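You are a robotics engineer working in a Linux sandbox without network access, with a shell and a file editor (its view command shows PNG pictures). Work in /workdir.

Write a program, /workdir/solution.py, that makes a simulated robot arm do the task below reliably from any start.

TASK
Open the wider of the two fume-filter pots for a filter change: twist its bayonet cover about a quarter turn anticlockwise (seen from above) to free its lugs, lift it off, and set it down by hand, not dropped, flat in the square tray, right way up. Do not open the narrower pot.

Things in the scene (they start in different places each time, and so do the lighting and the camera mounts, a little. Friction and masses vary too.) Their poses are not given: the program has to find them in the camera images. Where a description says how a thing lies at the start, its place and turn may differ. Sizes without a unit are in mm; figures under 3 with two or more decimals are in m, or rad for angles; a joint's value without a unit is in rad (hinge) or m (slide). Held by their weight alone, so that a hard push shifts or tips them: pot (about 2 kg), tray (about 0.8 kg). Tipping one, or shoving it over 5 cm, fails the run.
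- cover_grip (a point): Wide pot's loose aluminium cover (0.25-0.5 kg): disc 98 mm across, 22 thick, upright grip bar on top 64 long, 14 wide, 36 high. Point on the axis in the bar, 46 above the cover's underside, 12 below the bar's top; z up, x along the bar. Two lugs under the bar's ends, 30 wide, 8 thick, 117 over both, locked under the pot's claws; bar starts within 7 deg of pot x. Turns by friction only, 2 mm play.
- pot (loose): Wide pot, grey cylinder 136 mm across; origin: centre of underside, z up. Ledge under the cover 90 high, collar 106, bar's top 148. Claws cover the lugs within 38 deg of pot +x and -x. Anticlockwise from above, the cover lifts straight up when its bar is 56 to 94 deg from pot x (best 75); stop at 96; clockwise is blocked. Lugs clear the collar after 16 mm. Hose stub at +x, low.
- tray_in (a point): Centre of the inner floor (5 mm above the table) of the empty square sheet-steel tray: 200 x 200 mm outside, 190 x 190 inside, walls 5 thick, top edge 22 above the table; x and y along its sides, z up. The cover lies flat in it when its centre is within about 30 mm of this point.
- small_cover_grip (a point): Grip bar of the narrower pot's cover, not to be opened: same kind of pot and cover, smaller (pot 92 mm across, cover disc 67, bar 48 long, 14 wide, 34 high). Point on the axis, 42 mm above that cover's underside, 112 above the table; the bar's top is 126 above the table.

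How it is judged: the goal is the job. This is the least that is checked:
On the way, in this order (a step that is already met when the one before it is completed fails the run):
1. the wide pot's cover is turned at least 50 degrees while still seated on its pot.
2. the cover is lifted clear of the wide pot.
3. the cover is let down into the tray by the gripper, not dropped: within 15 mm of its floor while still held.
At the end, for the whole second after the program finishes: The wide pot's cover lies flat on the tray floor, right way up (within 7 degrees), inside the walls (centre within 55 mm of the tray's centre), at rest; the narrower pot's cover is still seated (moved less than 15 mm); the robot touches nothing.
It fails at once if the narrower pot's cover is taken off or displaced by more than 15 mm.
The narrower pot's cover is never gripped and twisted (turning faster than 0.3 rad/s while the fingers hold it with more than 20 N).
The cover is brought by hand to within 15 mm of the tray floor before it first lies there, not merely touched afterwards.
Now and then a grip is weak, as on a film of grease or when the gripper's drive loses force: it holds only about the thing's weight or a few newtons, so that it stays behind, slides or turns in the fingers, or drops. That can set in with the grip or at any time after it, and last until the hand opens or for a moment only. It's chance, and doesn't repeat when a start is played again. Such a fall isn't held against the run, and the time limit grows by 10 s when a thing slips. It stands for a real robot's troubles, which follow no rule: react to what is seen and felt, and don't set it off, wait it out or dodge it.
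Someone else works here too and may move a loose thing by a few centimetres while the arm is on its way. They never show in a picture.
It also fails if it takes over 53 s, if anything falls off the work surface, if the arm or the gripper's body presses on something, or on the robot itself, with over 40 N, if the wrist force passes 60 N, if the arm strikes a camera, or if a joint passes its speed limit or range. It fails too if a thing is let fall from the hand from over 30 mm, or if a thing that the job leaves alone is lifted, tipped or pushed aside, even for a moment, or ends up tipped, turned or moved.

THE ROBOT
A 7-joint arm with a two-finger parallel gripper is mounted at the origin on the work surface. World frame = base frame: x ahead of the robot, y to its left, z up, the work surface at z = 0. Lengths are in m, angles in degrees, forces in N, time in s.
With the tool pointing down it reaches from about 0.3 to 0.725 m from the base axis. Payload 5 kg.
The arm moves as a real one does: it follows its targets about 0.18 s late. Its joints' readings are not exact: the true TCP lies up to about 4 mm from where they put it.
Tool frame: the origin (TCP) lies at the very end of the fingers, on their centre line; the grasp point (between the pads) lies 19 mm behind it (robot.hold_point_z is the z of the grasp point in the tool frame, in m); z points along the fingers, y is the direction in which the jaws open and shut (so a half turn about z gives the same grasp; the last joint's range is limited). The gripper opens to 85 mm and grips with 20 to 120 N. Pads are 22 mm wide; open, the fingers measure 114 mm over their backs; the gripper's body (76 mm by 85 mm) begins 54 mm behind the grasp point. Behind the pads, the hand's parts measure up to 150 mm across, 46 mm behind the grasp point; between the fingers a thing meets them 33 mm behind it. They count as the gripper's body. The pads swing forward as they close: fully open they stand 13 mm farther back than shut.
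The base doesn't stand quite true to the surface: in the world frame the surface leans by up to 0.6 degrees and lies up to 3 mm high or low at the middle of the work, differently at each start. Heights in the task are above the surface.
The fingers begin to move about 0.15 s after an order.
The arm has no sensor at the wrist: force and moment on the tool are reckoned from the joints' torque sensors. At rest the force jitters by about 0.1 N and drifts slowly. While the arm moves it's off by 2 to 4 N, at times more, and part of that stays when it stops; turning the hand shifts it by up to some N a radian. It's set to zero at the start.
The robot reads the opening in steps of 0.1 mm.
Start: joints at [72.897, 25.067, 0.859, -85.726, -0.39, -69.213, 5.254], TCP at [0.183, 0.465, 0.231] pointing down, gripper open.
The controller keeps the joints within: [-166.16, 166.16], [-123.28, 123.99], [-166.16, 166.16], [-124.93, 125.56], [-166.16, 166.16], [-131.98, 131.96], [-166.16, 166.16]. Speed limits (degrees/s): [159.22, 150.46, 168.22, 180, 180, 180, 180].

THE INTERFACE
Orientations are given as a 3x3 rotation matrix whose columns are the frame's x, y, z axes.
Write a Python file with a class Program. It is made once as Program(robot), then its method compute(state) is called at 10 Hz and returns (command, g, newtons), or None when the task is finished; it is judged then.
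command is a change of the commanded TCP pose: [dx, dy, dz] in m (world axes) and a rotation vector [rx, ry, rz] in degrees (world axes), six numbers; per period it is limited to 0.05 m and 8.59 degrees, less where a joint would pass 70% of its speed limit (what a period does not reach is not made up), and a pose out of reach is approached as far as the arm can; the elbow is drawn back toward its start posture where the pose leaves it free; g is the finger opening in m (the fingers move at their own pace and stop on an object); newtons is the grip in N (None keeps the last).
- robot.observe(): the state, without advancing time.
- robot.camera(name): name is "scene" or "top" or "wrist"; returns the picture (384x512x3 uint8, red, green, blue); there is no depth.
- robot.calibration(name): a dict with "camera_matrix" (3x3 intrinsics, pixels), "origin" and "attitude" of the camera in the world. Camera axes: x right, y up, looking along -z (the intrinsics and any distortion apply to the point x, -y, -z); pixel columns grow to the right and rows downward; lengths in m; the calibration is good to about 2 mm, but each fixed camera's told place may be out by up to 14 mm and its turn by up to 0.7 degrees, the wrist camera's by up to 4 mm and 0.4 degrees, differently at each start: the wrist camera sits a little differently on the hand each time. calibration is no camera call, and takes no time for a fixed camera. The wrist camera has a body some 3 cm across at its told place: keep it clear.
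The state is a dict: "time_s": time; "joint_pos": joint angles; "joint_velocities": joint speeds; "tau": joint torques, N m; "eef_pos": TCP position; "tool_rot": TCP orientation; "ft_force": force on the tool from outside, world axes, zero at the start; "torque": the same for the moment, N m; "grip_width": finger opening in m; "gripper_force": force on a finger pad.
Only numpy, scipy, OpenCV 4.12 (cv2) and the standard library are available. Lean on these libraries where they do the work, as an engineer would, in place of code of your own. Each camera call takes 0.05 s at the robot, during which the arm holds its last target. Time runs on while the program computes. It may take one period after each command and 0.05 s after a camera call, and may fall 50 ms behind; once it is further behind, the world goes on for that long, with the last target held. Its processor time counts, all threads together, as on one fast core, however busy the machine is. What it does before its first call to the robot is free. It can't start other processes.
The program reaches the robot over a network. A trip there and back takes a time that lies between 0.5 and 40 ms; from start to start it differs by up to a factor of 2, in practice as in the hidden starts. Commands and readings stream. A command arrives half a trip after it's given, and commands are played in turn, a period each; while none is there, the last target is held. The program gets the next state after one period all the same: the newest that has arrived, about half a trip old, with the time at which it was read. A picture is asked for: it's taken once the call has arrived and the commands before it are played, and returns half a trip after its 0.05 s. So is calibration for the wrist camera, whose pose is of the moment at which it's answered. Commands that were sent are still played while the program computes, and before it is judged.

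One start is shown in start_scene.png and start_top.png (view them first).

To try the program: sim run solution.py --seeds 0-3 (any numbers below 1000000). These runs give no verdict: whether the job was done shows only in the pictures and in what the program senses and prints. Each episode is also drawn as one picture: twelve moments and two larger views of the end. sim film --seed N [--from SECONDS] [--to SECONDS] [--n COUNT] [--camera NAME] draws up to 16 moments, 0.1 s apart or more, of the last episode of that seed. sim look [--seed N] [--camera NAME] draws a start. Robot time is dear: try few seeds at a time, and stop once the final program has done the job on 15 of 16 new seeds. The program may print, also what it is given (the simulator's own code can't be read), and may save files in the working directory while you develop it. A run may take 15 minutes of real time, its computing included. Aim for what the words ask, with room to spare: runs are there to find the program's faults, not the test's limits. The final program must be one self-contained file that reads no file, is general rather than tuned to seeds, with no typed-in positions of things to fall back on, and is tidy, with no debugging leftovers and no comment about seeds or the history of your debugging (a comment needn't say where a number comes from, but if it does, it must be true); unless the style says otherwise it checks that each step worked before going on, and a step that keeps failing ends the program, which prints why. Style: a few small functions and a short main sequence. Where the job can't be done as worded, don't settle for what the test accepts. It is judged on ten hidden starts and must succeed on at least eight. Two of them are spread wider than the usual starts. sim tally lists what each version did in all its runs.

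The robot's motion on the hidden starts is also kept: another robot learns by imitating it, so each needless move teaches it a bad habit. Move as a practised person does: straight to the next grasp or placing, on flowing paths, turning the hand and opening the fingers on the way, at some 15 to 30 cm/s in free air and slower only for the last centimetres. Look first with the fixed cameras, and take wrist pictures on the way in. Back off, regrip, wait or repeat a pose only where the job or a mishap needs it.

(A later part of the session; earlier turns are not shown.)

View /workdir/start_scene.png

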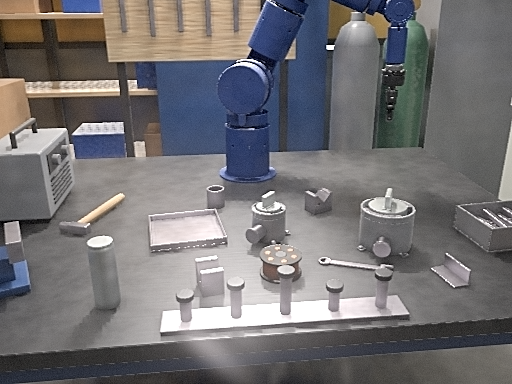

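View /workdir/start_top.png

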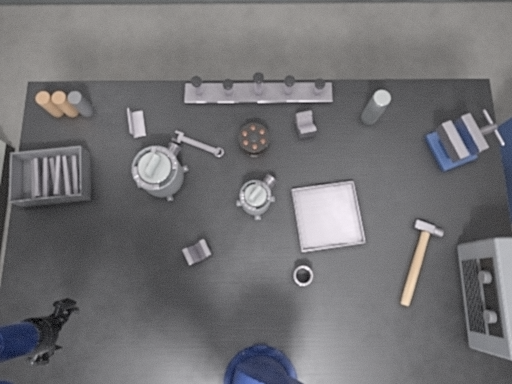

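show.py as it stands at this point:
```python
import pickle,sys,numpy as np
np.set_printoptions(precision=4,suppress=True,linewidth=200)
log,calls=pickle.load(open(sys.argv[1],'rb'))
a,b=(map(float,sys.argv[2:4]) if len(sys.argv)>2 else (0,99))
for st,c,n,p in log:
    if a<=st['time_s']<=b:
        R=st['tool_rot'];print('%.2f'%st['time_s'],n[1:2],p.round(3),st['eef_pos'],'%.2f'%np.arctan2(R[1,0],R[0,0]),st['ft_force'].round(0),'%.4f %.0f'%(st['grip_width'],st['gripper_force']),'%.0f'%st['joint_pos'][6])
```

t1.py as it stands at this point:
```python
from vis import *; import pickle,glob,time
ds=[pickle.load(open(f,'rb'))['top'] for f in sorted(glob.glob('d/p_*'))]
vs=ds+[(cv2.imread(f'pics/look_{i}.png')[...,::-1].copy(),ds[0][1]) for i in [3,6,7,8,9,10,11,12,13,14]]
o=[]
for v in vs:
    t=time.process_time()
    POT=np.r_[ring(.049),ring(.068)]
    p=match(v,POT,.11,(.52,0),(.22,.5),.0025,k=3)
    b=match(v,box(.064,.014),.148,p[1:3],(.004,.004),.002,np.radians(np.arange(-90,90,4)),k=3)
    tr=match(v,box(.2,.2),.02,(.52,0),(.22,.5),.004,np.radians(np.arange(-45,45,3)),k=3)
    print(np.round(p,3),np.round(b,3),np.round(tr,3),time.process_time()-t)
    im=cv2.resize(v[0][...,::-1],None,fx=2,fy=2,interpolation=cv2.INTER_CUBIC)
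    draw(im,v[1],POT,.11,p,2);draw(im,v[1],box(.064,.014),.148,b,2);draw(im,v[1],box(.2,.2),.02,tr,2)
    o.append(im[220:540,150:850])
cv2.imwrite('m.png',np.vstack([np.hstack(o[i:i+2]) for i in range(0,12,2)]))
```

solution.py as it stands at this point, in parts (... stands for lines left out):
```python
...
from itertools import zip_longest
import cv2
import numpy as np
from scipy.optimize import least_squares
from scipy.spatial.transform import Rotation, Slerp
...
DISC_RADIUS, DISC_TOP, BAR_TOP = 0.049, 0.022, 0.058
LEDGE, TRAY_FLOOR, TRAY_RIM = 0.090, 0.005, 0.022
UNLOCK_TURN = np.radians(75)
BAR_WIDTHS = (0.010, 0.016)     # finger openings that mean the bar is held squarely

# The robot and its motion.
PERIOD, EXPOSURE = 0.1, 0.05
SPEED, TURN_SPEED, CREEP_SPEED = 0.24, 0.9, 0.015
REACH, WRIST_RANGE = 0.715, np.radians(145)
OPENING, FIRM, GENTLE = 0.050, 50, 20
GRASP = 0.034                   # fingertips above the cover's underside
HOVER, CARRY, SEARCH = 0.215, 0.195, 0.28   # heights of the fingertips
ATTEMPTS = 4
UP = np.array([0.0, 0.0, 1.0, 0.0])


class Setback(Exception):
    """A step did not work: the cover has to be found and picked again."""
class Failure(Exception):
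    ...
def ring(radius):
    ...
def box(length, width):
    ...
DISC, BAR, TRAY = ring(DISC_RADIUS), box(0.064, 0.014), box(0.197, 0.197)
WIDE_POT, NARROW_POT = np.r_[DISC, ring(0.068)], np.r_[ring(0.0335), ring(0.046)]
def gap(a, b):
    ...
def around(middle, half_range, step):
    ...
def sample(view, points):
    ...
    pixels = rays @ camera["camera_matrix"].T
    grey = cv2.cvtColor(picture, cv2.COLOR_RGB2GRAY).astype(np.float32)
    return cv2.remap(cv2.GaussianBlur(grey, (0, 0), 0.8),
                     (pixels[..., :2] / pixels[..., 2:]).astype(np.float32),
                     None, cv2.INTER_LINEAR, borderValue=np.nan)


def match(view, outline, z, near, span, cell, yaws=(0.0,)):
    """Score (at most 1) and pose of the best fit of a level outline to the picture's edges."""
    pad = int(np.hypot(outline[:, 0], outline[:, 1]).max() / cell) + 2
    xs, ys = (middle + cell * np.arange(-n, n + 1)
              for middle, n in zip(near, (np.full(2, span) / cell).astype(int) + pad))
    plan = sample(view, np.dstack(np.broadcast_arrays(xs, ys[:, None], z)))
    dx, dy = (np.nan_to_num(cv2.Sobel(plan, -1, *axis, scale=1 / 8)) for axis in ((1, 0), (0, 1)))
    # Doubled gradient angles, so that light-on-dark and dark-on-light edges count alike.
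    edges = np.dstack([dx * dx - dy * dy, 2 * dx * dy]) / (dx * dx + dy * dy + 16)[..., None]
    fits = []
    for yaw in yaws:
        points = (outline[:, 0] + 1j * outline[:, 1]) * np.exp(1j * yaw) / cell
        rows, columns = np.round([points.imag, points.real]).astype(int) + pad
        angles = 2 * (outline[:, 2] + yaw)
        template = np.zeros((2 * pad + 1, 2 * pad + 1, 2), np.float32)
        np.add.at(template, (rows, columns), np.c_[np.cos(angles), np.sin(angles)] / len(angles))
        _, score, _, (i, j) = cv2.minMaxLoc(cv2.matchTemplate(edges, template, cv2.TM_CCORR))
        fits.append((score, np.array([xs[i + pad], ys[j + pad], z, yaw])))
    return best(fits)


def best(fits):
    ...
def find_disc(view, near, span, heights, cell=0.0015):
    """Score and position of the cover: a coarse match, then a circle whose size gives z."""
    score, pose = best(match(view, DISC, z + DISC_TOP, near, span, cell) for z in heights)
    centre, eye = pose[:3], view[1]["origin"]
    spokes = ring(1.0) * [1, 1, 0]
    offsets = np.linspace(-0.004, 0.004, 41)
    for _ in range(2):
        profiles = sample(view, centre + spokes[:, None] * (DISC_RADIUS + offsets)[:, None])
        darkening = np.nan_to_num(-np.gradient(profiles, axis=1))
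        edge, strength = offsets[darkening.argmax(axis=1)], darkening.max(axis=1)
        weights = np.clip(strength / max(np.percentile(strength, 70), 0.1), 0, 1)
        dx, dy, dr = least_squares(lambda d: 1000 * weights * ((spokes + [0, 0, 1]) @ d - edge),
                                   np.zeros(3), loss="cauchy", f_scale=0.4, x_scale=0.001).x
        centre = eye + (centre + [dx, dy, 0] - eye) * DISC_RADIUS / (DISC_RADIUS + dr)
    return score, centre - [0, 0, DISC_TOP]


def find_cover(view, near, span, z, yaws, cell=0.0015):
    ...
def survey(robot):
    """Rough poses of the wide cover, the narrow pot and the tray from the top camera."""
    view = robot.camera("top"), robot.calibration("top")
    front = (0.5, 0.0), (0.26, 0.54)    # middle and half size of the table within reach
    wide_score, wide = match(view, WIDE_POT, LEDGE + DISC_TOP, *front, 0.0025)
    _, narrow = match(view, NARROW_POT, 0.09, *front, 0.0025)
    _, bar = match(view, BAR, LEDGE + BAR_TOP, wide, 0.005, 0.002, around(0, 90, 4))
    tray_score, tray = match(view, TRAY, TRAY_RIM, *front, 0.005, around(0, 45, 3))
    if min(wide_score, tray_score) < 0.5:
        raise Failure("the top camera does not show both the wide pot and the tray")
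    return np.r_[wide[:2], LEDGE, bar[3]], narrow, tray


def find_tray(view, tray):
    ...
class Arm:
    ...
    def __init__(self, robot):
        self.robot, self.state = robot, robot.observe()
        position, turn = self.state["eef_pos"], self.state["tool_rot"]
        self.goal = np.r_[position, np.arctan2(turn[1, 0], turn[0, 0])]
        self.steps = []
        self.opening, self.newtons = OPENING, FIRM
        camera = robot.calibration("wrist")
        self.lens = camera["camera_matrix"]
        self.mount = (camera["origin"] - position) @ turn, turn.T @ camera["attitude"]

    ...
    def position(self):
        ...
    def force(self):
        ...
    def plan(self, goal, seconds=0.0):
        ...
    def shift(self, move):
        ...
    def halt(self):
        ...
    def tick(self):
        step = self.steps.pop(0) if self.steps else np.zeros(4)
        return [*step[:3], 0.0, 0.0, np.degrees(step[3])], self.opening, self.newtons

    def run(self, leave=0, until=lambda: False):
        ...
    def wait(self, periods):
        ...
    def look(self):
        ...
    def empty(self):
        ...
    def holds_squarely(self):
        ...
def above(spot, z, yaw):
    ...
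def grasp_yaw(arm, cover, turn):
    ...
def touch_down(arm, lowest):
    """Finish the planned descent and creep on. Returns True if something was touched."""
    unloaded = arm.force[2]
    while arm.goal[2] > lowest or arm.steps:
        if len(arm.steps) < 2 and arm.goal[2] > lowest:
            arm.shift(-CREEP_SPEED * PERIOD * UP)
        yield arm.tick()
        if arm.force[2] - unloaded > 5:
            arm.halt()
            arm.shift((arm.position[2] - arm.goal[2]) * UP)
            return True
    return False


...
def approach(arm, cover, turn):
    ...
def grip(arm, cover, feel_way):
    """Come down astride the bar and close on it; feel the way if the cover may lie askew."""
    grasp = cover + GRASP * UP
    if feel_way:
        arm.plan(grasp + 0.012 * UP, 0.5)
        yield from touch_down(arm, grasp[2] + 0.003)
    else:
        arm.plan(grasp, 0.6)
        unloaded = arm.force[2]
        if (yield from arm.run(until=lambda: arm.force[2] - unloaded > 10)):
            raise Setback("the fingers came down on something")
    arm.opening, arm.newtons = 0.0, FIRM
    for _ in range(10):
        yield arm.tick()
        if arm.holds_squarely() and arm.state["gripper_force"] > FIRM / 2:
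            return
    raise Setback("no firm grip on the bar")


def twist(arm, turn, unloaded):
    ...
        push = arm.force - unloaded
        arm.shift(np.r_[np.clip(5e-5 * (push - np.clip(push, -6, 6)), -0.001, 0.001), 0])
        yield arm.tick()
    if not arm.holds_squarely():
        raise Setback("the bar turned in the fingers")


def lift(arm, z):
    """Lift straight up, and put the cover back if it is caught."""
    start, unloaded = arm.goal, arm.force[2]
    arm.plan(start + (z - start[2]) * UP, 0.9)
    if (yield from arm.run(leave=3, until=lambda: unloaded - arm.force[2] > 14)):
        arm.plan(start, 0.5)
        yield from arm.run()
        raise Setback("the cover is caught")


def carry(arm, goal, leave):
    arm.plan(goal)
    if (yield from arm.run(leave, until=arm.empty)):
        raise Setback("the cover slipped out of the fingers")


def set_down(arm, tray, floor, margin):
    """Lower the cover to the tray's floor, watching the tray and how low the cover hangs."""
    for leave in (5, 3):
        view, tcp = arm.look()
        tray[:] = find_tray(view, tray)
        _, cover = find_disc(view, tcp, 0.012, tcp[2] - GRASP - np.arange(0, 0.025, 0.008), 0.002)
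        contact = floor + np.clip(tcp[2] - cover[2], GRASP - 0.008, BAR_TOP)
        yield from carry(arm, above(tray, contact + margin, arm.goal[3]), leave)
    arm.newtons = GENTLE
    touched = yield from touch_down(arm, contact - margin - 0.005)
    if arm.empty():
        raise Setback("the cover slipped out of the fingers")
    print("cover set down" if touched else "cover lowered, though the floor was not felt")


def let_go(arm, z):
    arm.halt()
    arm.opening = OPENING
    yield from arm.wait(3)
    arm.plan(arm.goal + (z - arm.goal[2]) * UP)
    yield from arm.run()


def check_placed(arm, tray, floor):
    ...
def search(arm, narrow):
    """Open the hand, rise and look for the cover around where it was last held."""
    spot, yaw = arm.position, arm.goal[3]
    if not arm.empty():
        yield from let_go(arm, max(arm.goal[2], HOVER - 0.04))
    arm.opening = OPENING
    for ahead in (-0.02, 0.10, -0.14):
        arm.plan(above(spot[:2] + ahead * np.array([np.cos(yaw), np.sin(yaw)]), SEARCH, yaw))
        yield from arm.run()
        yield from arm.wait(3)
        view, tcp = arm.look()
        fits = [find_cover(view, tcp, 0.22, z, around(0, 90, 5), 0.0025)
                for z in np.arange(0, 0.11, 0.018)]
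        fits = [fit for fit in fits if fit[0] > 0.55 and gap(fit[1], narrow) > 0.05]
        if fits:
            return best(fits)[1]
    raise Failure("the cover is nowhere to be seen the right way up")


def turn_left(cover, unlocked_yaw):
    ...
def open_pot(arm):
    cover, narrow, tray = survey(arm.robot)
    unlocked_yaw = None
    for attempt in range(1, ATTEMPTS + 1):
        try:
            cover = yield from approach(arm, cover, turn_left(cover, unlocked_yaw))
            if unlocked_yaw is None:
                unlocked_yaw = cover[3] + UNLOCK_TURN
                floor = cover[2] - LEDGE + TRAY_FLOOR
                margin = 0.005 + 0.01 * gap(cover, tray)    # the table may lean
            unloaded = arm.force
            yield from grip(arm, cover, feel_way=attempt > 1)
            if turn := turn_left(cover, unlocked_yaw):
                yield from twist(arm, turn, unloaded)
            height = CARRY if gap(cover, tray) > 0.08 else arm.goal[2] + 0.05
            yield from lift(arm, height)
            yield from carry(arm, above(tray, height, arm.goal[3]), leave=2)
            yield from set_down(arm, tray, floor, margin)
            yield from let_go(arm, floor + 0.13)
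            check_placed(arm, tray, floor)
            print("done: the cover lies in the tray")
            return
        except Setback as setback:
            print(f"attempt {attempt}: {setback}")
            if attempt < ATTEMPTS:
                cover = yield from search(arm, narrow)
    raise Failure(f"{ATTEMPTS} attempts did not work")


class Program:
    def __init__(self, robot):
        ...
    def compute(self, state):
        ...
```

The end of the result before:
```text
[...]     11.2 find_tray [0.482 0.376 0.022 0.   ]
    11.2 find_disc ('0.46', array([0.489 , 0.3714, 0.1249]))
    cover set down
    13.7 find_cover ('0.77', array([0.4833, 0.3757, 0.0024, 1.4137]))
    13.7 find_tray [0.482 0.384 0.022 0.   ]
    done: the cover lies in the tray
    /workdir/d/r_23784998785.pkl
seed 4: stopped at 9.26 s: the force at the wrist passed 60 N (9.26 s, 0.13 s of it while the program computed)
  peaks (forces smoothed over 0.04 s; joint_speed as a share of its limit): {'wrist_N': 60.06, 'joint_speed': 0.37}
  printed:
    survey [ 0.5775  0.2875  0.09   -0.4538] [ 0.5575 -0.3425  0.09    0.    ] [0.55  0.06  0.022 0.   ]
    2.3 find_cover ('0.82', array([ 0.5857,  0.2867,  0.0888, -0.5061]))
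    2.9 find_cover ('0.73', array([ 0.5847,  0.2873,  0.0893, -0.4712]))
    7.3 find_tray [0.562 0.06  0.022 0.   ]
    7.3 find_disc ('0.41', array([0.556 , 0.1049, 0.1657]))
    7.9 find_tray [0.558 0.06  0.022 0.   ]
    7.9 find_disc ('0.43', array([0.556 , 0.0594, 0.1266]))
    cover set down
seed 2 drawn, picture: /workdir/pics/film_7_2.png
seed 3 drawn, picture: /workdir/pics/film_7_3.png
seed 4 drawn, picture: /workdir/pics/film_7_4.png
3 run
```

```bash
cd /workdir; python3 show.py d/r_23784998785.pkl 3.5 15
```

View /workdir/pics/film_7_2.png

```text
3.55 ['approach'] [ 0.536 -0.267  0.215  0.138] [ 0.5144 -0.2296  0.2218] 0.19 [-1. -1. -1.] 0.0500 0 -36
3.65 ['approach'] [ 0.541 -0.277  0.215  0.124] [ 0.5222 -0.2461  0.2214] 0.16 [-1. -2. -1.] 0.0500 0 -35
3.75 ['approach'] [ 0.545 -0.284  0.215  0.113] [ 0.529  -0.2604  0.2211] 0.14 [ 0.  0. -2.] 0.0500 0 -35
3.85 ['approach'] [ 0.547 -0.288  0.215  0.107] [ 0.5347 -0.2724  0.2208] 0.13 [-1. -1. -2.] 0.0500 0 -34
3.95 ['approach'] [ 0.547 -0.289  0.211  0.105] [ 0.5391 -0.2818  0.2204] 0.11 [ 0. -0. -2.] 0.0500 0 -33
4.12 ['approach'] [ 0.547 -0.288  0.202  0.105] [ 0.5449 -0.2888  0.2183] 0.11 [-1. -2. -0.] 0.0500 0 -33
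4.22 ['approach'] [ 0.547 -0.286  0.189  0.105] [ 0.5465 -0.2889  0.215 ] 0.11 [-0. -1. -1.] 0.0500 0 -32
4.32 ['approach'] [ 0.547 -0.283  0.177  0.105] [ 0.5474 -0.2882  0.2112] 0.11 [-1. -1. -0.] 0.0500 0 -32
4.42 ['approach'] [ 0.546 -0.282  0.167  0.105] [ 0.5481 -0.287   0.201 ] 0.10 [-1. -2. -0.] 0.0500 0 -32
4.52 ['grip'] [ 0.546 -0.281  0.16   0.105] [ 0.546  -0.2848  0.1876] 0.10 [-1. -2. -0.] 0.0500 0 -32
4.68 ['grip'] [ 0.546 -0.281  0.152  0.105] [ 0.545  -0.2822  0.1708] 0.10 [-1. -1. -2.] 0.0500 0 -31
4.78 ['grip'] [ 0.546 -0.281  0.142  0.105] [ 0.5462 -0.2819  0.1657] 0.10 [-1. -1. -1.] 0.0500 0 -31
4.88 ['grip'] [ 0.546 -0.281  0.132  0.105] [ 0.5471 -0.2807  0.1594] 0.11 [-1. -1. -0.] 0.0500 0 -31
4.98 ['grip'] [ 0.546 -0.281  0.124  0.105] [ 0.5475 -0.2794  0.1505] 0.11 [-2. -1. -3.] 0.0500 0 -31
5.08 ['grip'] [ 0.546 -0.281  0.121  0.105] [ 0.5469 -0.2793  0.1402] 0.11 [ 2. -2. -1.] 0.0500 0 -31
5.18 ['grip'] [ 0.546 -0.281  0.121  0.105] [ 0.5458 -0.2798  0.1304] 0.11 [ 1. -1. -3.] 0.0500 0 -31
5.28 ['grip'] [ 0.546 -0.281  0.121  0.105] [ 0.5451 -0.2801  0.1238] 0.10 [ 0. -1. -3.] 0.0500 0 -30
5.38 ['grip'] [ 0.546 -0.281  0.121  0.105] [ 0.5453 -0.2802  0.1213] 0.10 [ 0. -1. -2.] 0.0453 0 -30
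5.48 ['grip'] [ 0.546 -0.281  0.121  0.105] [ 0.5455 -0.2802  0.1201] 0.10 [ 1. -2. -2.] 0.0305 0 -30
5.58 ['grip'] [ 0.546 -0.281  0.121  0.105] [ 0.5453 -0.2801  0.1189] 0.10 [ 1. -1. -2.] 0.0155 0 -30
5.68 ['twist'] [ 0.546 -0.281  0.121  0.121] [ 0.5455 -0.2806  0.119 ] 0.10 [-3.  2. 20.] 0.0132 51 -30
5.78 ['twist'] [ 0.546 -0.281  0.122  0.168] [ 0.5456 -0.2806  0.1189] 0.11 [ 1.  2. 22.] 0.0132 51 -30
5.88 ['twist'] [ 0.546 -0.281  0.123  0.241] [ 0.5455 -0.2806  0.119 ] 0.11 [ 3. -1. 14.] 0.0132 50 -30
5.98 ['twist'] [ 0.546 -0.281  0.123  0.334] [ 0.545  -0.2807  0.119 ] 0.14 [ 2. -1.  9.] 0.0132 49 -31
6.08 ['twist'] [ 0.546 -0.281  0.123  0.444] [ 0.5446 -0.2806  0.119 ] 0.19 [ 1. -0.  3.] 0.0132 49 -34
6.18 ['twist'] [ 0.546 -0.281  0.123  0.565] [ 0.5444 -0.2805  0.119 ] 0.27 [ 0. -1.  2.] 0.0132 49 -37
6.28 ['twist'] [ 0.546 -0.281  0.123  0.694] [ 0.5444 -0.2804  0.119 ] 0.36 [ 0. -3.  3.] 0.0132 49 -42
6.38 ['twist'] [ 0.546 -0.281  0.123  0.825] [ 0.5444 -0.2804  0.119 ] 0.47 [ 0. -1.  1.] 0.0132 49 -48
6.48 ['twist'] [ 0.546 -0.281  0.123  0.953] [ 0.5444 -0.2803  0.1191] 0.59 [-1. -2.  2.] 0.0132 49 -54
6.58 ['twist'] [ 0.546 -0.281  0.123  1.074] [ 0.5444 -0.2802  0.1191] 0.72 [-1. -1.  3.] 0.0132 49 -60
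6.68 ['twist'] [ 0.546 -0.281  0.123  1.184] [ 0.5445 -0.2802  0.1191] 0.85 [-2. -2.  3.] 0.0132 49 -67
6.78 ['twist'] [ 0.546 -0.281  0.123  1.278] [ 0.5446 -0.2801  0.1191] 0.97 [-2. -2.  1.] 0.0132 49 -73
6.88 ['twist'] [ 0.546 -0.281  0.123  1.35 ] [ 0.5446 -0.28    0.1192] 1.09 [-2. -1.  1.] 0.0132 49 -79
6.98 ['twist'] [ 0.546 -0.281  0.123  1.397] [ 0.5447 -0.2799  0.1192] 1.19 [-1. -2.  1.] 0.0132 49 -85
7.08 ['twist'] [ 0.546 -0.281  0.123  1.414] [ 0.5447 -0.2799  0.1192] 1.28 [-2. -3.  2.] 0.0132 49 -89
7.18 ['twist'] [ 0.546 -0.281  0.123  1.414] [ 0.5448 -0.2798  0.1192] 1.34 [-1. -2.  1.] 0.0132 49 -93
7.28 ['lift'] [ 0.546 -0.281  0.125  1.414] [ 0.5448 -0.2798  0.1193] 1.38 [-1. -2.  1.] 0.0132 49 -95
7.38 ['lift'] [ 0.546 -0.281  0.132  1.414] [ 0.5449 -0.2798  0.1195] 1.40 [-1. -2. -6.] 0.0132 49 -96
7.48 ['lift'] [ 0.546 -0.281  0.142  1.414] [ 0.5452 -0.28    0.1207] 1.41 [-1. -2. -8.] 0.0132 49 -96
7.58 ['lift'] [ 0.546 -0.281  0.153  1.414] [ 0.5456 -0.2796  0.1242] 1.41 [ 0. -2. -8.] 0.0132 49 -97
7.68 ['lift'] [ 0.546 -0.281  0.165  1.414] [ 0.5449 -0.2805  0.1332] 1.41 [-0.  0. -6.] 0.0132 49 -97
7.78 ['lift'] [ 0.546 -0.281  0.176  1.414] [ 0.5459 -0.2812  0.1449] 1.41 [-1. -0. -8.] 0.0132 49 -97
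7.88 ['carry'] [ 0.546 -0.279  0.186  1.414] [ 0.5465 -0.2807  0.1569] 1.41 [ 0. -1. -7.] 0.0132 49 -97
7.98 ['carry'] [ 0.545 -0.273  0.193  1.414] [ 0.5467 -0.2803  0.1687] 1.41 [-1. -0. -7.] 0.0132 49 -98
8.08 ['carry'] [ 0.544 -0.263  0.195  1.414] [ 0.5467 -0.2794  0.1791] 1.41 [-1. -1. -6.] 0.0132 49 -98
8.18 ['carry'] [ 0.543 -0.25   0.195  1.414] [ 0.546  -0.2765  0.1873] 1.41 [-0. -3. -7.] 0.0132 49 -98
8.28 ['carry'] [ 0.542 -0.233  0.195  1.414] [ 0.5474 -0.2706  0.1941] 1.41 [ 1. -2. -6.] 0.0132 49 -97
8.38 ['carry'] [ 0.54  -0.214  0.195  1.414] [ 0.5453 -0.2594  0.197 ] 1.41 [ 1. -2. -6.] 0.0132 49 -97
8.48 ['carry'] [ 0.538 -0.192  0.195  1.414] [ 0.5413 -0.2439  0.1959] 1.41 [-1. -1. -7.] 0.0132 49 -96
8.58 ['carry'] [ 0.536 -0.168  0.195  1.414] [ 0.5399 -0.2266  0.1954] 1.41 [ 1. -1. -8.] 0.0132 49 -94
8.68 ['carry'] [ 0.534 -0.142  0.195  1.414] [ 0.5384 -0.207   0.1957] 1.41 [-0. -1. -6.] 0.0132 49 -93
8.78 ['carry'] [ 0.531 -0.115  0.195  1.414] [ 0.5365 -0.185   0.1959] 1.41 [-1. -1. -7.] 0.0132 49 -91
8.88 ['carry'] [ 0.529 -0.085  0.195  1.414] [ 0.5344 -0.1608  0.1961] 1.41 [-1. -2. -6.] 0.0132 49 -89
8.98 ['carry'] [ 0.526 -0.055  0.195  1.414] [ 0.5321 -0.1347  0.1962] 1.41 [ 1. -2. -7.] 0.0132 49 -86
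9.08 ['carry'] [ 0.523 -0.024  0.195  1.414] [ 0.5297 -0.1068  0.1963] 1.41 [-1. -0. -6.] 0.0132 49 -84
9.18 ['carry'] [0.521 0.008 0.195 1.414] [ 0.5271 -0.0777  0.1964] 1.41 [-1. -1. -7.] 0.0132 49 -81
9.28 ['carry'] [0.518 0.04  0.195 1.414] [ 0.5245 -0.0474  0.1965] 1.41 [-1. -1. -7.] 0.0132 49 -77
9.38 ['carry'] [0.515 0.072 0.195 1.414] [ 0.5218 -0.0163  0.1966] 1.41 [-1. -1. -7.] 0.0132 49 -74
9.48 ['carry'] [0.512 0.103 0.195 1.414] [0.519  0.0148 0.1968] 1.41 [-0. -2. -5.] 0.0132 49 -71
9.58 ['carry'] [0.51  0.134 0.195 1.414] [0.516  0.0456 0.1969] 1.41 [-2. -0. -7.] 0.0132 49 -67
9.68 ['carry'] [0.507 0.165 0.195 1.414] [0.5125 0.0757 0.1969] 1.41 [-0. -1. -7.] 0.0132 49 -63
9.78 ['carry'] [0.504 0.194 0.195 1.414] [0.5085 0.106  0.1976] 1.40 [-1. -1. -8.] 0.0132 49 -60
9.88 ['carry'] [0.502 0.222 0.195 1.414] [0.5082 0.138  0.1998] 1.40 [ 0. -1. -5.] 0.0132 49 -56
9.98 ['carry'] [0.5   0.248 0.195 1.414] [0.5059 0.1685 0.2005] 1.41 [ 0. -1. -6.] 0.0132 49 -53
10.08 ['carry'] [0.498 0.272 0.195 1.414] [0.5033 0.1972 0.2001] 1.41 [-1. -1. -8.] 0.0132 49 -50
10.18 ['carry'] [0.496 0.293 0.195 1.414] [0.5009 0.2244 0.1999] 1.41 [ 0. -2. -6.] 0.0132 49 -47
10.28 ['carry'] [0.494 0.313 0.195 1.414] [0.4987 0.25   0.2   ] 1.41 [-1. -2. -6.] 0.0132 49 -45
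10.38 ['carry'] [0.493 0.329 0.195 1.414] [0.4967 0.2736 0.2   ] 1.41 [-1. -1. -8.] 0.0132 49 -42
10.48 ['carry'] [0.492 0.342 0.195 1.414] [0.4948 0.2948 0.2   ] 1.41 [-1. -1. -6.] 0.0132 49 -40
10.58 ['carry'] [0.491 0.352 0.195 1.414] [0.4931 0.3135 0.1999] 1.41 [-0.  1. -7.] 0.0132 49 -39
10.68 ['set_down'] [0.49  0.359 0.191 1.414] [0.4918 0.3291 0.1999] 1.41 [-0. -1. -8.] 0.0132 49 -37
10.85 ['set_down'] [0.489 0.362 0.179 1.414] [0.4908 0.3487 0.1975] 1.41 [-1.  0. -5.] 0.0132 49 -36
10.95 ['set_down'] [0.488 0.365 0.162 1.414] [0.4903 0.354  0.1942] 1.41 [-0.  0. -6.] 0.0132 49 -35
11.05 ['set_down'] [0.487 0.368 0.142 1.414] [0.4879 0.3578 0.1878] 1.41 [-2. -3. -6.] 0.0132 49 -35
11.15 ['set_down'] [0.486 0.372 0.12  1.414] [0.4894 0.3677 0.1771] 1.42 [ 1. -1. -5.] 0.0132 49 -34
11.25 ['set_down'] [0.485 0.374 0.097 1.414] [0.4879 0.3714 0.1595] 1.42 [-1. -0. -7.] 0.0132 49 -34
11.42 ['set_down'] [0.484 0.375 0.077 1.414] [0.4848 0.3737 0.1276] 1.42 [-2. -1. -7.] 0.0132 49 -34
11.52 ['set_down'] [0.483 0.375 0.06  1.414] [0.4851 0.3767 0.1129] 1.42 [-0. -0. -6.] 0.0132 49 -33
11.62 ['set_down'] [0.482 0.375 0.049 1.414] [0.4846 0.3787 0.0951] 1.42 [-0. -0. -6.] 0.0132 49 -33
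11.72 ['set_down'] [0.482 0.376 0.043 1.414] [0.4828 0.3786 0.0758] 1.42 [-1. -1. -7.] 0.0132 49 -33
11.82 ['set_down'] [0.482 0.376 0.041 1.414] [0.4814 0.3782 0.0598] 1.42 [-1. -1. -7.] 0.0132 49 -33
11.92 ['set_down'] [0.482 0.376 0.04  1.414] [0.4811 0.3777 0.0492] 1.42 [ 0.  0. -8.] 0.0132 49 -33
12.02 ['set_down'] [0.482 0.376 0.038 1.414] [0.4818 0.3769 0.0443] 1.42 [-1. -0. -7.] 0.0132 49 -33
12.12 ['set_down'] [0.482 0.376 0.037 1.414] [0.483  0.3766 0.0428] 1.41 [-0. -0. -6.] 0.0132 49 -33
12.22 ['set_down'] [0.482 0.376 0.035 1.414] [0.4839 0.3763 0.0419] 1.41 [-0. -0. -7.] 0.0132 49 -33
12.32 ['set_down'] [0.482 0.376 0.034 1.414] [0.4834 0.3764 0.04  ] 1.41 [-0. -1. -7.] 0.0132 49 -33
12.42 ['set_down'] [0.482 0.376 0.032 1.414] [0.4828 0.3763 0.0378] 1.41 [-0. -1. -6.] 0.0132 49 -33
12.52 ['set_down'] [0.482 0.376 0.031 1.414] [0.4824 0.3762 0.0358] 1.41 [-1. -0. -7.] 0.0132 49 -33
12.62 ['let_go'] [0.482 0.376 0.031 1.414] [0.4825 0.3763 0.0349] 1.41 [-8.  2. 39.] 0.0132 55 -33
12.72 ['let_go'] [0.482 0.376 0.031 1.414] [0.4826 0.3763 0.0348] 1.41 [-10.   1.  49.] 0.0132 57 -33
12.82 ['let_go'] [0.482 0.376 0.031 1.414] [0.4826 0.3765 0.034 ] 1.41 [-1.  0. -2.] 0.0179 0 -33
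12.92 ['let_go'] [0.482 0.376 0.035 1.414] [0.4819 0.3759 0.0319] 1.41 [-0.  0. -3.] 0.0328 0 -33
13.02 ['let_go'] [0.482 0.376 0.047 1.414] [0.4812 0.3753 0.0306] 1.41 [-0.  0. -3.] 0.0476 0 -33
13.12 ['let_go'] [0.482 0.376 0.063 1.414] [0.4808 0.3753 0.0306] 1.41 [-1.  0. -3.] 0.0500 0 -34
13.22 ['let_go'] [0.482 0.376 0.081 1.414] [0.4791 0.3742 0.0329] 1.41 [ 0. -1. -4.] 0.0500 0 -34
13.32 ['let_go'] [0.482 0.376 0.1   1.414] [0.4794 0.374  0.0453] 1.41 [-1. -1. -4.] 0.0500 0 -34
13.42 ['let_go'] [0.482 0.376 0.116 1.414] [0.4818 0.3751 0.0654] 1.41 [-0. -1. -3.] 0.0500 0 -34
13.52 ['let_go'] [0.482 0.376 0.127 1.414] [0.4833 0.3753 0.0856] 1.41 [-0.  1. -2.] 0.0500 0 -34
13.62 ['let_go'] [0.482 0.376 0.132 1.414] [0.484  0.3748 0.1035] 1.41 [ 0. -0. -3.] 0.0500 0 -34
13.72 [] [0.482 0.376 0.132 1.414] [0.4845 0.3743 0.1182] 1.41 [-0. -1. -2.] 0.0500 0 -34
```

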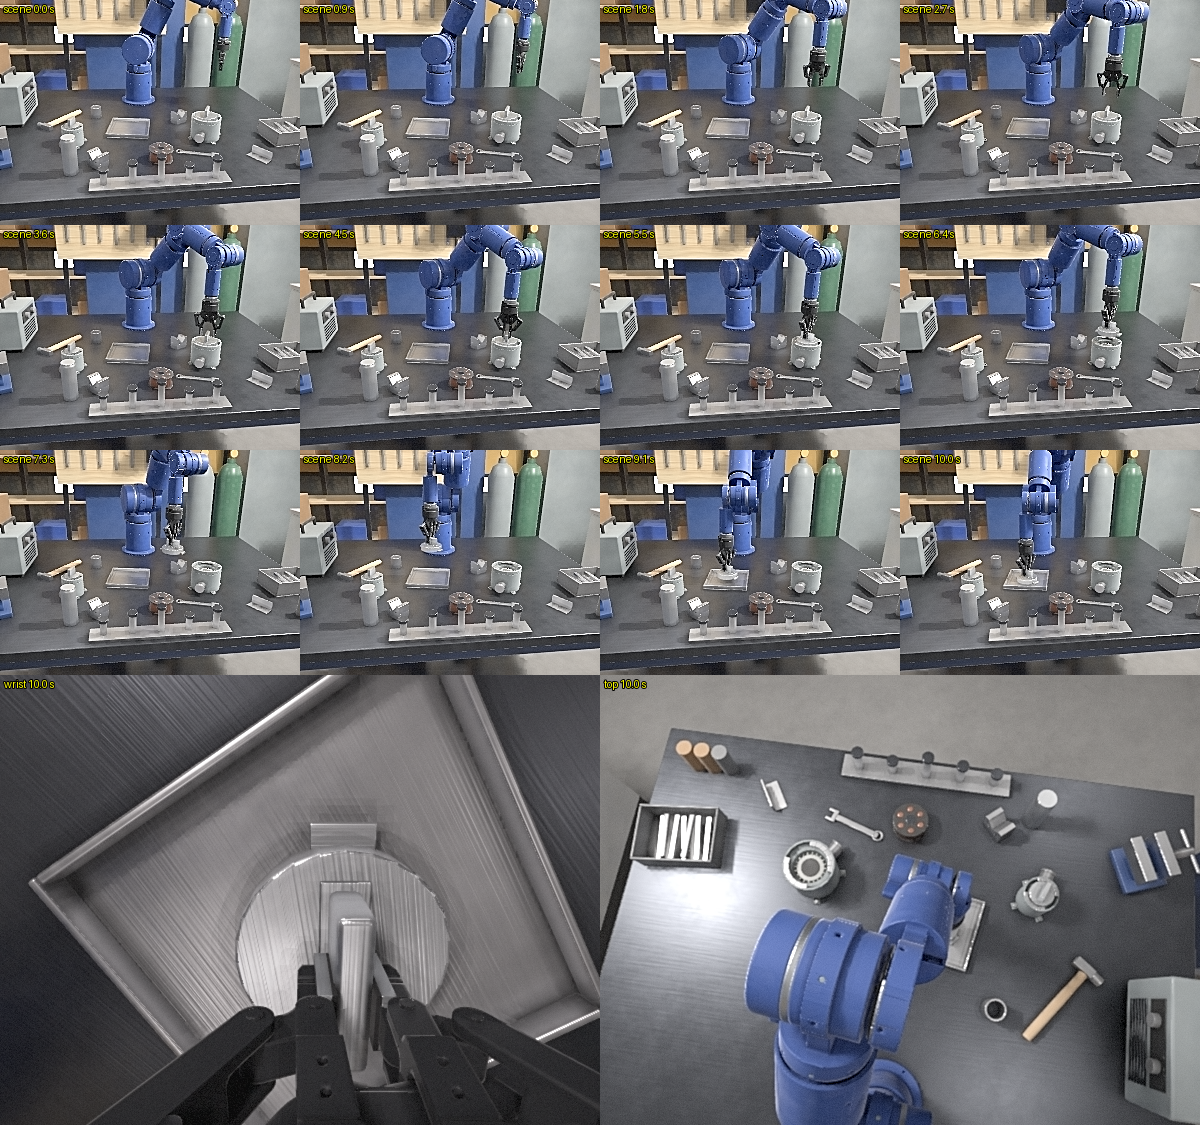

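```bash
cd /workdir; python3 - <<'E'
s=open('solution.py').read()
def rep(a,b):
    global s
    assert s.count(a)==1,a
    s=s.replace(a,b)
rep("0.24, 0.9, 0.015","0.24, 0.9, 0.007")
rep("OPENING, FIRM, GENTLE = 0.050, 50, 20","OPENING, NEWTONS = 0.050, 50")
rep("        self.opening, self.newtons = OPENING, FIRM\n","        self.opening = OPENING\n")
rep("self.opening, self.newtons\n","self.opening, NEWTONS\n")
rep("arm.opening, arm.newtons = 0.0, FIRM","arm.opening = 0.0")
rep("FIRM / 2","NEWTONS / 2")
rep("    arm.newtons = GENTLE\n","")
rep("def let_go(arm, z):\n    arm.halt()\n","def let_go(arm, z):\n")
rep("unloaded > 5:","unloaded > 7:")
rep("(arm.position[2] - arm.goal[2]) * UP)","(arm.position[2] + 0.001 - arm.goal[2]) * UP)")
rep("yaws=(0.0,)):","yaws=(0.0,), avoid=None):")
rep("""        _, score, _, (i, j) = cv2.minMaxLoc(cv2.matchTemplate(edges, template, cv2.TM_CCORR))
""","""        scores = cv2.matchTemplate(edges, template, cv2.TM_CCORR)
        if avoid is not None:
            scores[gap((xs[pad:-pad], ys[pad:-pad, None]), avoid) < 0.1] = 0
        _, score, _, (i, j) = cv2.minMaxLoc(scores)
""")
rep("0.09, *front, 0.0025)","0.09, *front, 0.0025, avoid=wide)")
rep("gap(fit[1], narrow) > 0.05","gap(fit[1], narrow) > 0.07")
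open('solution.py','w').write(s)
E
cat > t3.py <<'E'
from solution import *; import pickle,glob,time,vis
ds=[pickle.load(open(f,'rb'))['top'] for f in sorted(glob.glob('d/p_*'))]
vs=ds+[(cv2.imread(f'pics/look_{i}.png')[...,::-1].copy(),ds[0][1]) for i in [3,6,7,8,9,10,11,12,13,14]]
o=[]
class R:
    def camera(s,n): return v[0]
    def calibration(s,n): return v[1]
for v in vs:
    c,n,t=survey(R())
    im=v[0][...,::-1].copy()
    vis.draw(im,v[1],DISC,.11,[0,*c[:2],0]);vis.draw(im,v[1],NARROW_POT,.09,[0,*n[:2],0]);vis.draw(im,v[1],TRAY,.02,[0,*t[:2],t[3]])
    o.append(im[90:280,60:440])
cv2.imwrite('m.png',np.vstack([np.hstack(o[i:i+3]) for i in range(0,12,3)]))
E
python3 t3.py; cat solution.py wrap.py > dev.py; sim run dev.py --seeds 2-5
```

View /workdir/m.png

```text
seed 2: ran (13.22 s, 0.14 s of it while the program computed)
  peaks (forces smoothed over 0.04 s; joint_speed as a share of its limit): {'wrist_N': 29.91, 'joint_speed': 0.36}; upsets: ['tray was moved 19 mm at 8.3 s']
  printed:
    survey [ 0.585   0.275   0.09   -0.3142] [ 0.59  -0.345  0.09   0.   ] [ 0.47   -0.09    0.022  -0.1571]
    2.3 find_cover ('0.82', array([ 0.5681,  0.2676,  0.0894, -0.4712]))
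    2.9 find_cover ('0.70', array([ 0.567 ,  0.2686,  0.0886, -0.5061]))
    7.9 find_tray [ 0.458  -0.094   0.022  -0.1571]
    7.9 find_disc ('0.47', array([ 0.4807, -0.0528,  0.1675]))
    8.5 find_tray [ 0.474  -0.094   0.022  -0.2094]
    8.5 find_disc ('0.48', array([ 0.4712, -0.0907,  0.1272]))
    cover set down
    11.9 find_cover ('0.78', array([ 0.4764, -0.0937,  0.    ,  0.8552]))
    11.9 find_tray [ 0.474  -0.094   0.022  -0.1571]
    done: the cover lies in the tray
    /workdir/d/r_23879063266.pkl
seed 3: ran (15.63 s, 0.13 s of it while the program computed)
  peaks (forces smoothed over 0.04 s; joint_speed as a share of its limit): {'wrist_N': 30.01, 'joint_speed': 0.37}; upsets: ['tray was moved 25 mm at 9.9 s']
  printed:
    survey [ 0.5475 -0.29    0.09    0.1047] [ 0.6075 -0.025   0.09    0.    ] [0.49  0.36  0.022 0.   ]
    3.9 find_cover ('0.82', array([ 0.5462, -0.281 ,  0.0874,  0.1047]))
    4.5 find_cover ('0.76', array([ 0.5457, -0.2807,  0.0867,  0.1396]))
    10.6 find_tray [0.482 0.384 0.022 0.   ]
    10.6 find_disc ('0.51', array([0.4932, 0.3312, 0.1685]))
    11.2 find_tray [0.482 0.372 0.022 0.   ]
    11.2 find_disc ('0.49', array([0.4891, 0.3714, 0.1248]))
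    cover set down
    14.3 find_cover ('0.75', array([0.4831, 0.3717, 0.0025, 1.4486]))
    14.3 find_tray [0.482 0.388 0.022 0.   ]
    done: the cover lies in the tray
    /workdir/d/r_23879837038.pkl
seed 4: ran (12.23 s, 0.14 s of it while the program computed)
  peaks (forces smoothed over 0.04 s; joint_speed as a share of its limit): {'wrist_N': 23.98, 'joint_speed': 0.37}
  printed:
    survey [ 0.5775  0.2875  0.09   -0.4538] [ 0.5575 -0.3425  0.09    0.    ] [0.55  0.06  0.022 0.   ]
    2.3 find_cover ('0.83', array([ 0.5858,  0.2867,  0.0888, -0.5061]))
    2.9 find_cover ('0.74', array([ 0.5847,  0.2872,  0.0894, -0.4712]))
    7.3 find_tray [0.562 0.06  0.022 0.   ]
    7.3 find_disc ('0.41', array([0.556 , 0.1048, 0.1654]))
    7.9 find_tray [0.558 0.06  0.022 0.   ]
    7.9 find_disc ('0.44', array([0.556 , 0.0593, 0.1265]))
    cover set down
    10.9 find_cover ('0.79', array([0.5574, 0.0591, 0.0009, 0.8378]))
    10.9 find_tray [0.562 0.056 0.022 0.   ]
    done: the cover lies in the tray
    /workdir/d/r_23874914308.pkl
seed 5: ran (13.74 s, 0.15 s of it while the program computed)
  peaks (forces smoothed over 0.04 s; joint_speed as a share of its limit): {'wrist_N': 23.87, 'joint_speed': 0.36}
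  printed:
    survey [ 0.5725 -0.035   0.09   -0.3142] [0.605  0.3225 0.09   0.    ] [ 0.57   -0.325   0.022  -0.1571]
    3.1 find_cover ('0.77', array([ 0.5788, -0.0371,  0.0857, -0.2094]))
    3.7 find_cover ('0.73', array([ 0.578 , -0.0366,  0.086 , -0.2793]))
    8.4 find_tray [ 0.578  -0.321   0.022  -0.1571]
    8.4 find_disc ('0.42', array([ 0.5711, -0.2903,  0.17  ]))
    9.0 find_tray [ 0.578  -0.321   0.022  -0.1571]
    9.0 find_disc ('0.44', array([ 0.5777, -0.3224,  0.1232]))
    cover set down
    12.4 find_cover ('0.76', array([ 0.58  , -0.3212, -0.0042,  1.0297]))
    12.4 find_tray [ 0.578  -0.321   0.022  -0.1571]
    done: the cover lies in the tray
    /workdir/d/r_23877127041.pkl
seed 2 drawn, picture: /workdir/pics/film_11_2.png
seed 3 drawn, picture: /workdir/pics/film_11_3.png
seed 4 drawn, picture: /workdir/pics/film_11_4.png
seed 5 drawn, picture: /workdir/pics/film_11_5.png
4 run
```

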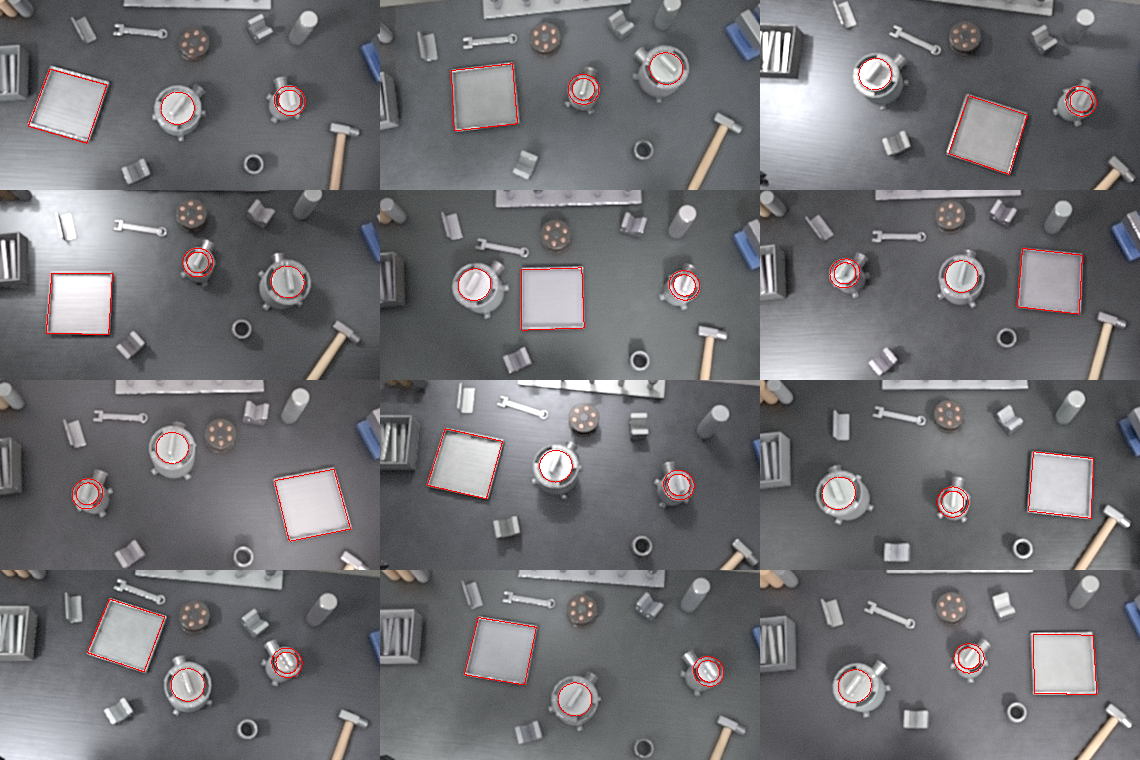

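```bash
cd /workdir; cat > ed.py <<'E'
s=open('solution.py').read()
def rep(a,b):
    global s
    assert s.count(a)==1,a
    s=s.replace(a,b)
def between(a,b,new):
    global s
    i=s.index(a); j=s.index(b,i); s=s[:i]+new+s[j:]
def save(): open('solution.py','w').write(s)
E
python3 - <<'E'
from ed import *
rep("HOVER, CARRY, SEARCH = 0.215, 0.195, 0.28   # heights of the fingertips","HOVER, CARRY = 0.215, 0.195     # heights of the fingertips")
between("    arm.opening = 0.0\n","def twist",'''    for _ in range(2):
        arm.opening = 0.0
        for _ in range(9):
            yield arm.tick()
            if arm.holds_squarely() and arm.state["gripper_force"] > NEWTONS / 2:
                return
        arm.opening = OPENING
        yield from arm.wait(4)
    raise Setback("no firm grip on the bar")


''')
rep("def lift(arm, z):","def lift(arm, z, unloaded):")
rep("start, unloaded = arm.goal, arm.force[2]","start = arm.goal")
rep("unloaded - arm.force[2] > 14","unloaded[2] - arm.force[2] > 14")
rep("lift(arm, height)","lift(arm, height, unloaded)")
between("def set_down","def let_go",'''def landing(arm, tray, floor):
    """The hand pose that puts the cover on the tray's floor, and where the tray now is."""
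    view, tcp = arm.look()
    tray = find_tray(view, tray)
    _, cover = find_disc(view, tcp, 0.012, tcp[2] - GRASP - np.arange(0, 0.025, 0.008), 0.002)
    hang = np.clip(tcp[2] - cover[2], GRASP - 0.008, BAR_TOP)   # more if the cover has slid
    return above(tray, floor + hang, arm.goal[3]), tray


def set_down(arm, tray, floor, margin):
    """Lower the cover until the tray's floor is felt. Returns where the tray was last seen."""
    first, tray = landing(arm, tray, floor)
    yield from carry(arm, first + margin * UP, leave=4)
    goal, tray = landing(arm, tray, floor)
    if gap(goal, first) > 0.02 or goal[2] > first[2] + 0.005:
        arm.halt()
        yield from carry(arm, above(goal, arm.goal[2], goal[3]), leave=2)
    yield from carry(arm, goal + margin * UP, leave=2)
    yield from touch_down(arm, goal[2] - margin)
    if arm.empty():
        raise Setback("the cover slipped out of the fingers")
    return tray


''')
rep("yield from set_down","tray = yield from set_down")
rep("let_go(arm, max(arm.goal[2], HOVER - 0.04))","let_go(arm, HOVER)")
rep("), SEARCH, yaw))","), HOVER, yaw))")
rep("    spot, yaw = arm.position, arm.goal[3]\n    if not arm.empty():\n        yield from let_go(arm, HOVER)\n    arm.opening = OPENING\n","    spot, yaw = arm.position, arm.goal[3]\n    yield from let_go(arm, HOVER)\n")
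rep("(-0.02, 0.10, -0.14)","(0.0, -0.12, 0.12)")
save()
E
cat solution.py wrap.py > dev.py; sim run dev.py --seeds 6-11
```

```text
seed 6: ran (14.2 s, 0.14 s of it while the program computed)
  peaks (forces smoothed over 0.04 s; joint_speed as a share of its limit): {'wrist_N': 29.93, 'joint_speed': 0.37}
  printed:
    survey [ 0.6525  0.055   0.09   -0.1047] [0.5175 0.3075 0.09   0.    ] [ 0.495  -0.38    0.022   0.1571]
    3.1 find_cover ('0.81', array([ 0.6554,  0.0543,  0.0937, -0.2094]))
    3.7 find_cover ('0.73', array([ 0.6552,  0.0544,  0.0938, -0.2094]))
    9.1 find_tray [ 0.495  -0.372   0.022   0.1571]
    9.1 find_disc ('0.52', array([ 0.5058, -0.3509,  0.169 ]))
    9.8 find_tray [ 0.499  -0.384   0.022   0.2094]
    9.8 find_disc ('0.49', array([ 0.4992, -0.3772,  0.1074]))
    12.8 find_cover ('0.81', array([ 0.5002, -0.3859,  0.0065,  1.0996]))
    12.8 find_tray [ 0.499  -0.38    0.022   0.2094]
    done: the cover lies in the tray
    /workdir/d/r_23972554108.pkl
seed 7: ran (12.66 s, 0.15 s of it while the program computed)
  peaks (forces smoothed over 0.04 s; joint_speed as a share of its limit): {'wrist_N': 24.8, 'joint_speed': 0.36}
  printed:
    survey [ 0.5775  0.0775  0.09   -0.2443] [ 0.565 -0.295  0.09   0.   ] [ 0.585   0.38    0.022  -0.1047]
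    2.8 find_cover ('0.78', array([ 0.5808,  0.0813,  0.092 , -0.2443]))
    3.4 find_cover ('0.73', array([ 0.5806,  0.0809,  0.0921, -0.2793]))
    8.2 find_tray [ 0.585   0.38    0.022  -0.1047]
    8.2 find_disc ('0.46', array([0.5851, 0.3393, 0.1694]))
    8.8 find_tray [ 0.585   0.38    0.022  -0.1047]
    8.8 find_disc ('0.43', array([0.5857, 0.383 , 0.1071]))
    11.3 find_cover ('0.76', array([0.5847, 0.3803, 0.0079, 1.0297]))
    11.3 find_tray [ 0.585   0.38    0.022  -0.1047]
    done: the cover lies in the tray
    /workdir/d/r_23970441246.pkl
seed 8: ran (14.23 s, 0.16 s of it while the program computed)
  peaks (forces smoothed over 0.04 s; joint_speed as a share of its limit): {'wrist_N': 45.48, 'joint_speed': 0.37}; upsets: ['tray was moved 16 mm at 9.3 s']
  printed:
    survey [0.505  0.3425 0.09   0.384 ] [0.4775 0.     0.09   0.    ] [ 0.54   -0.35    0.022  -0.1047]
    1.9 find_cover ('0.82', array([0.5021, 0.349 , 0.0905, 0.4363]))
    2.5 find_cover ('0.71', array([0.5014, 0.3492, 0.09  , 0.4014]))
    8.9 find_tray [ 0.544  -0.338   0.022  -0.1047]
    8.9 find_disc ('0.41', array([ 0.535 , -0.3283,  0.1681]))
    9.6 find_tray [ 0.552  -0.326   0.022  -0.1047]
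    9.6 find_disc ('0.45', array([ 0.5437, -0.345 ,  0.1042]))
    12.9 find_cover ('0.75', array([ 0.552 , -0.3264,  0.0047,  1.7628]))
    12.9 find_tray [ 0.556  -0.326   0.022  -0.1047]
    done: the cover lies in the tray
    /workdir/d/r_23975090441.pkl
seed 9: ran (13.42 s, 0.12 s of it while the program computed)
  peaks (forces smoothed over 0.04 s; joint_speed as a share of its limit): {'wrist_N': 50.8, 'joint_speed': 0.36}; upsets: ['tray was moved 22 mm at 8.3 s']
  printed:
    survey [0.5125 0.0325 0.09   0.384 ] [ 0.62   -0.2575  0.09    0.    ] [ 0.68    0.25    0.022  -0.2094]
    2.7 find_cover ('0.77', array([0.5059, 0.024 , 0.0884, 0.4363]))
    3.2 find_cover ('0.70', array([0.5056, 0.024 , 0.0885, 0.4712]))
    7.9 find_tray [ 0.672   0.242   0.022  -0.2094]
    7.9 find_disc ('0.48', array([0.65  , 0.2107, 0.1708]))
    8.6 find_tray [ 0.648   0.238   0.022  -0.2094]
    8.6 find_disc ('0.46', array([0.675 , 0.249 , 0.1076]))
    12.1 find_cover ('0.71', array([0.6497, 0.2392, 0.0011, 1.7802]))
    12.1 find_tray [ 0.652   0.23    0.022  -0.2094]
    done: the cover lies in the tray
    /workdir/d/r_23973132896.pkl
seed 10: ran (12.72 s, 0.12 s of it while the program computed)
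  peaks (forces smoothed over 0.04 s; joint_speed as a share of its limit): {'wrist_N': 26.34, 'joint_speed': 0.36}
  printed:
    survey [ 0.455   0.02    0.09   -0.5236] [ 0.5725 -0.3725  0.09    0.    ] [ 0.605   0.28    0.022  -0.0524]
    2.6 find_cover ('0.83', array([ 0.4577,  0.0194,  0.0881, -0.5236]))
    3.2 find_cover ('0.80', array([ 0.4571,  0.02  ,  0.0873, -0.4887]))
    7.9 find_tray [ 0.613   0.268   0.022  -0.0524]
    7.9 find_disc ('0.45', array([0.5837, 0.2453, 0.1688]))
    8.6 find_tray [ 0.609   0.268   0.022  -0.0524]
    8.6 find_disc ('0.44', array([0.6066, 0.2819, 0.1037]))
    11.3 find_cover ('0.80', array([0.6073, 0.2702, 0.0021, 0.8203]))
    11.3 find_tray [ 0.613   0.268   0.022  -0.0524]
    done: the cover lies in the tray
    /workdir/d/r_23996535223.pkl
seed 11: ran (13.54 s, 0.14 s of it while the program computed)
  peaks (forces smoothed over 0.04 s; joint_speed as a share of its limit): {'wrist_N': 21.77, 'joint_speed': 0.36}
  printed:
    survey [ 0.4575  0.315   0.09   -0.5934] [ 0.545 -0.025  0.09   0.   ] [ 0.545 -0.33   0.022  0.   ]
    2.1 find_cover ('0.79', array([ 0.4728,  0.3103,  0.0847, -0.5934]))
    2.7 find_cover ('0.67', array([ 0.4712,  0.3121,  0.0821, -0.5934]))
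    8.8 find_tray [ 0.561 -0.338  0.022  0.   ]
    8.8 find_disc ('0.46', array([ 0.5384, -0.3085,  0.1712]))
    9.5 find_tray [ 0.561 -0.338  0.022  0.   ]
    9.5 find_disc ('0.42', array([ 0.5538, -0.3352,  0.1029]))
    12.2 find_cover ('0.69', array([ 0.5624, -0.3414,  0.0009,  0.7156]))
    12.2 find_tray [ 0.565 -0.338  0.022  0.   ]
    done: the cover lies in the tray
    /workdir/d/r_23998618106.pkl
seed 6 drawn, picture: /workdir/pics/film_17_6.png
seed 7 drawn, picture: /workdir/pics/film_17_7.png
seed 8 drawn, picture: /workdir/pics/film_17_8.png
seed 9 drawn, picture: /workdir/pics/film_17_9.png
seed 10 drawn, picture: /workdir/pics/film_17_10.png
seed 11 drawn, picture: /workdir/pics/film_17_11.png
6 run
```

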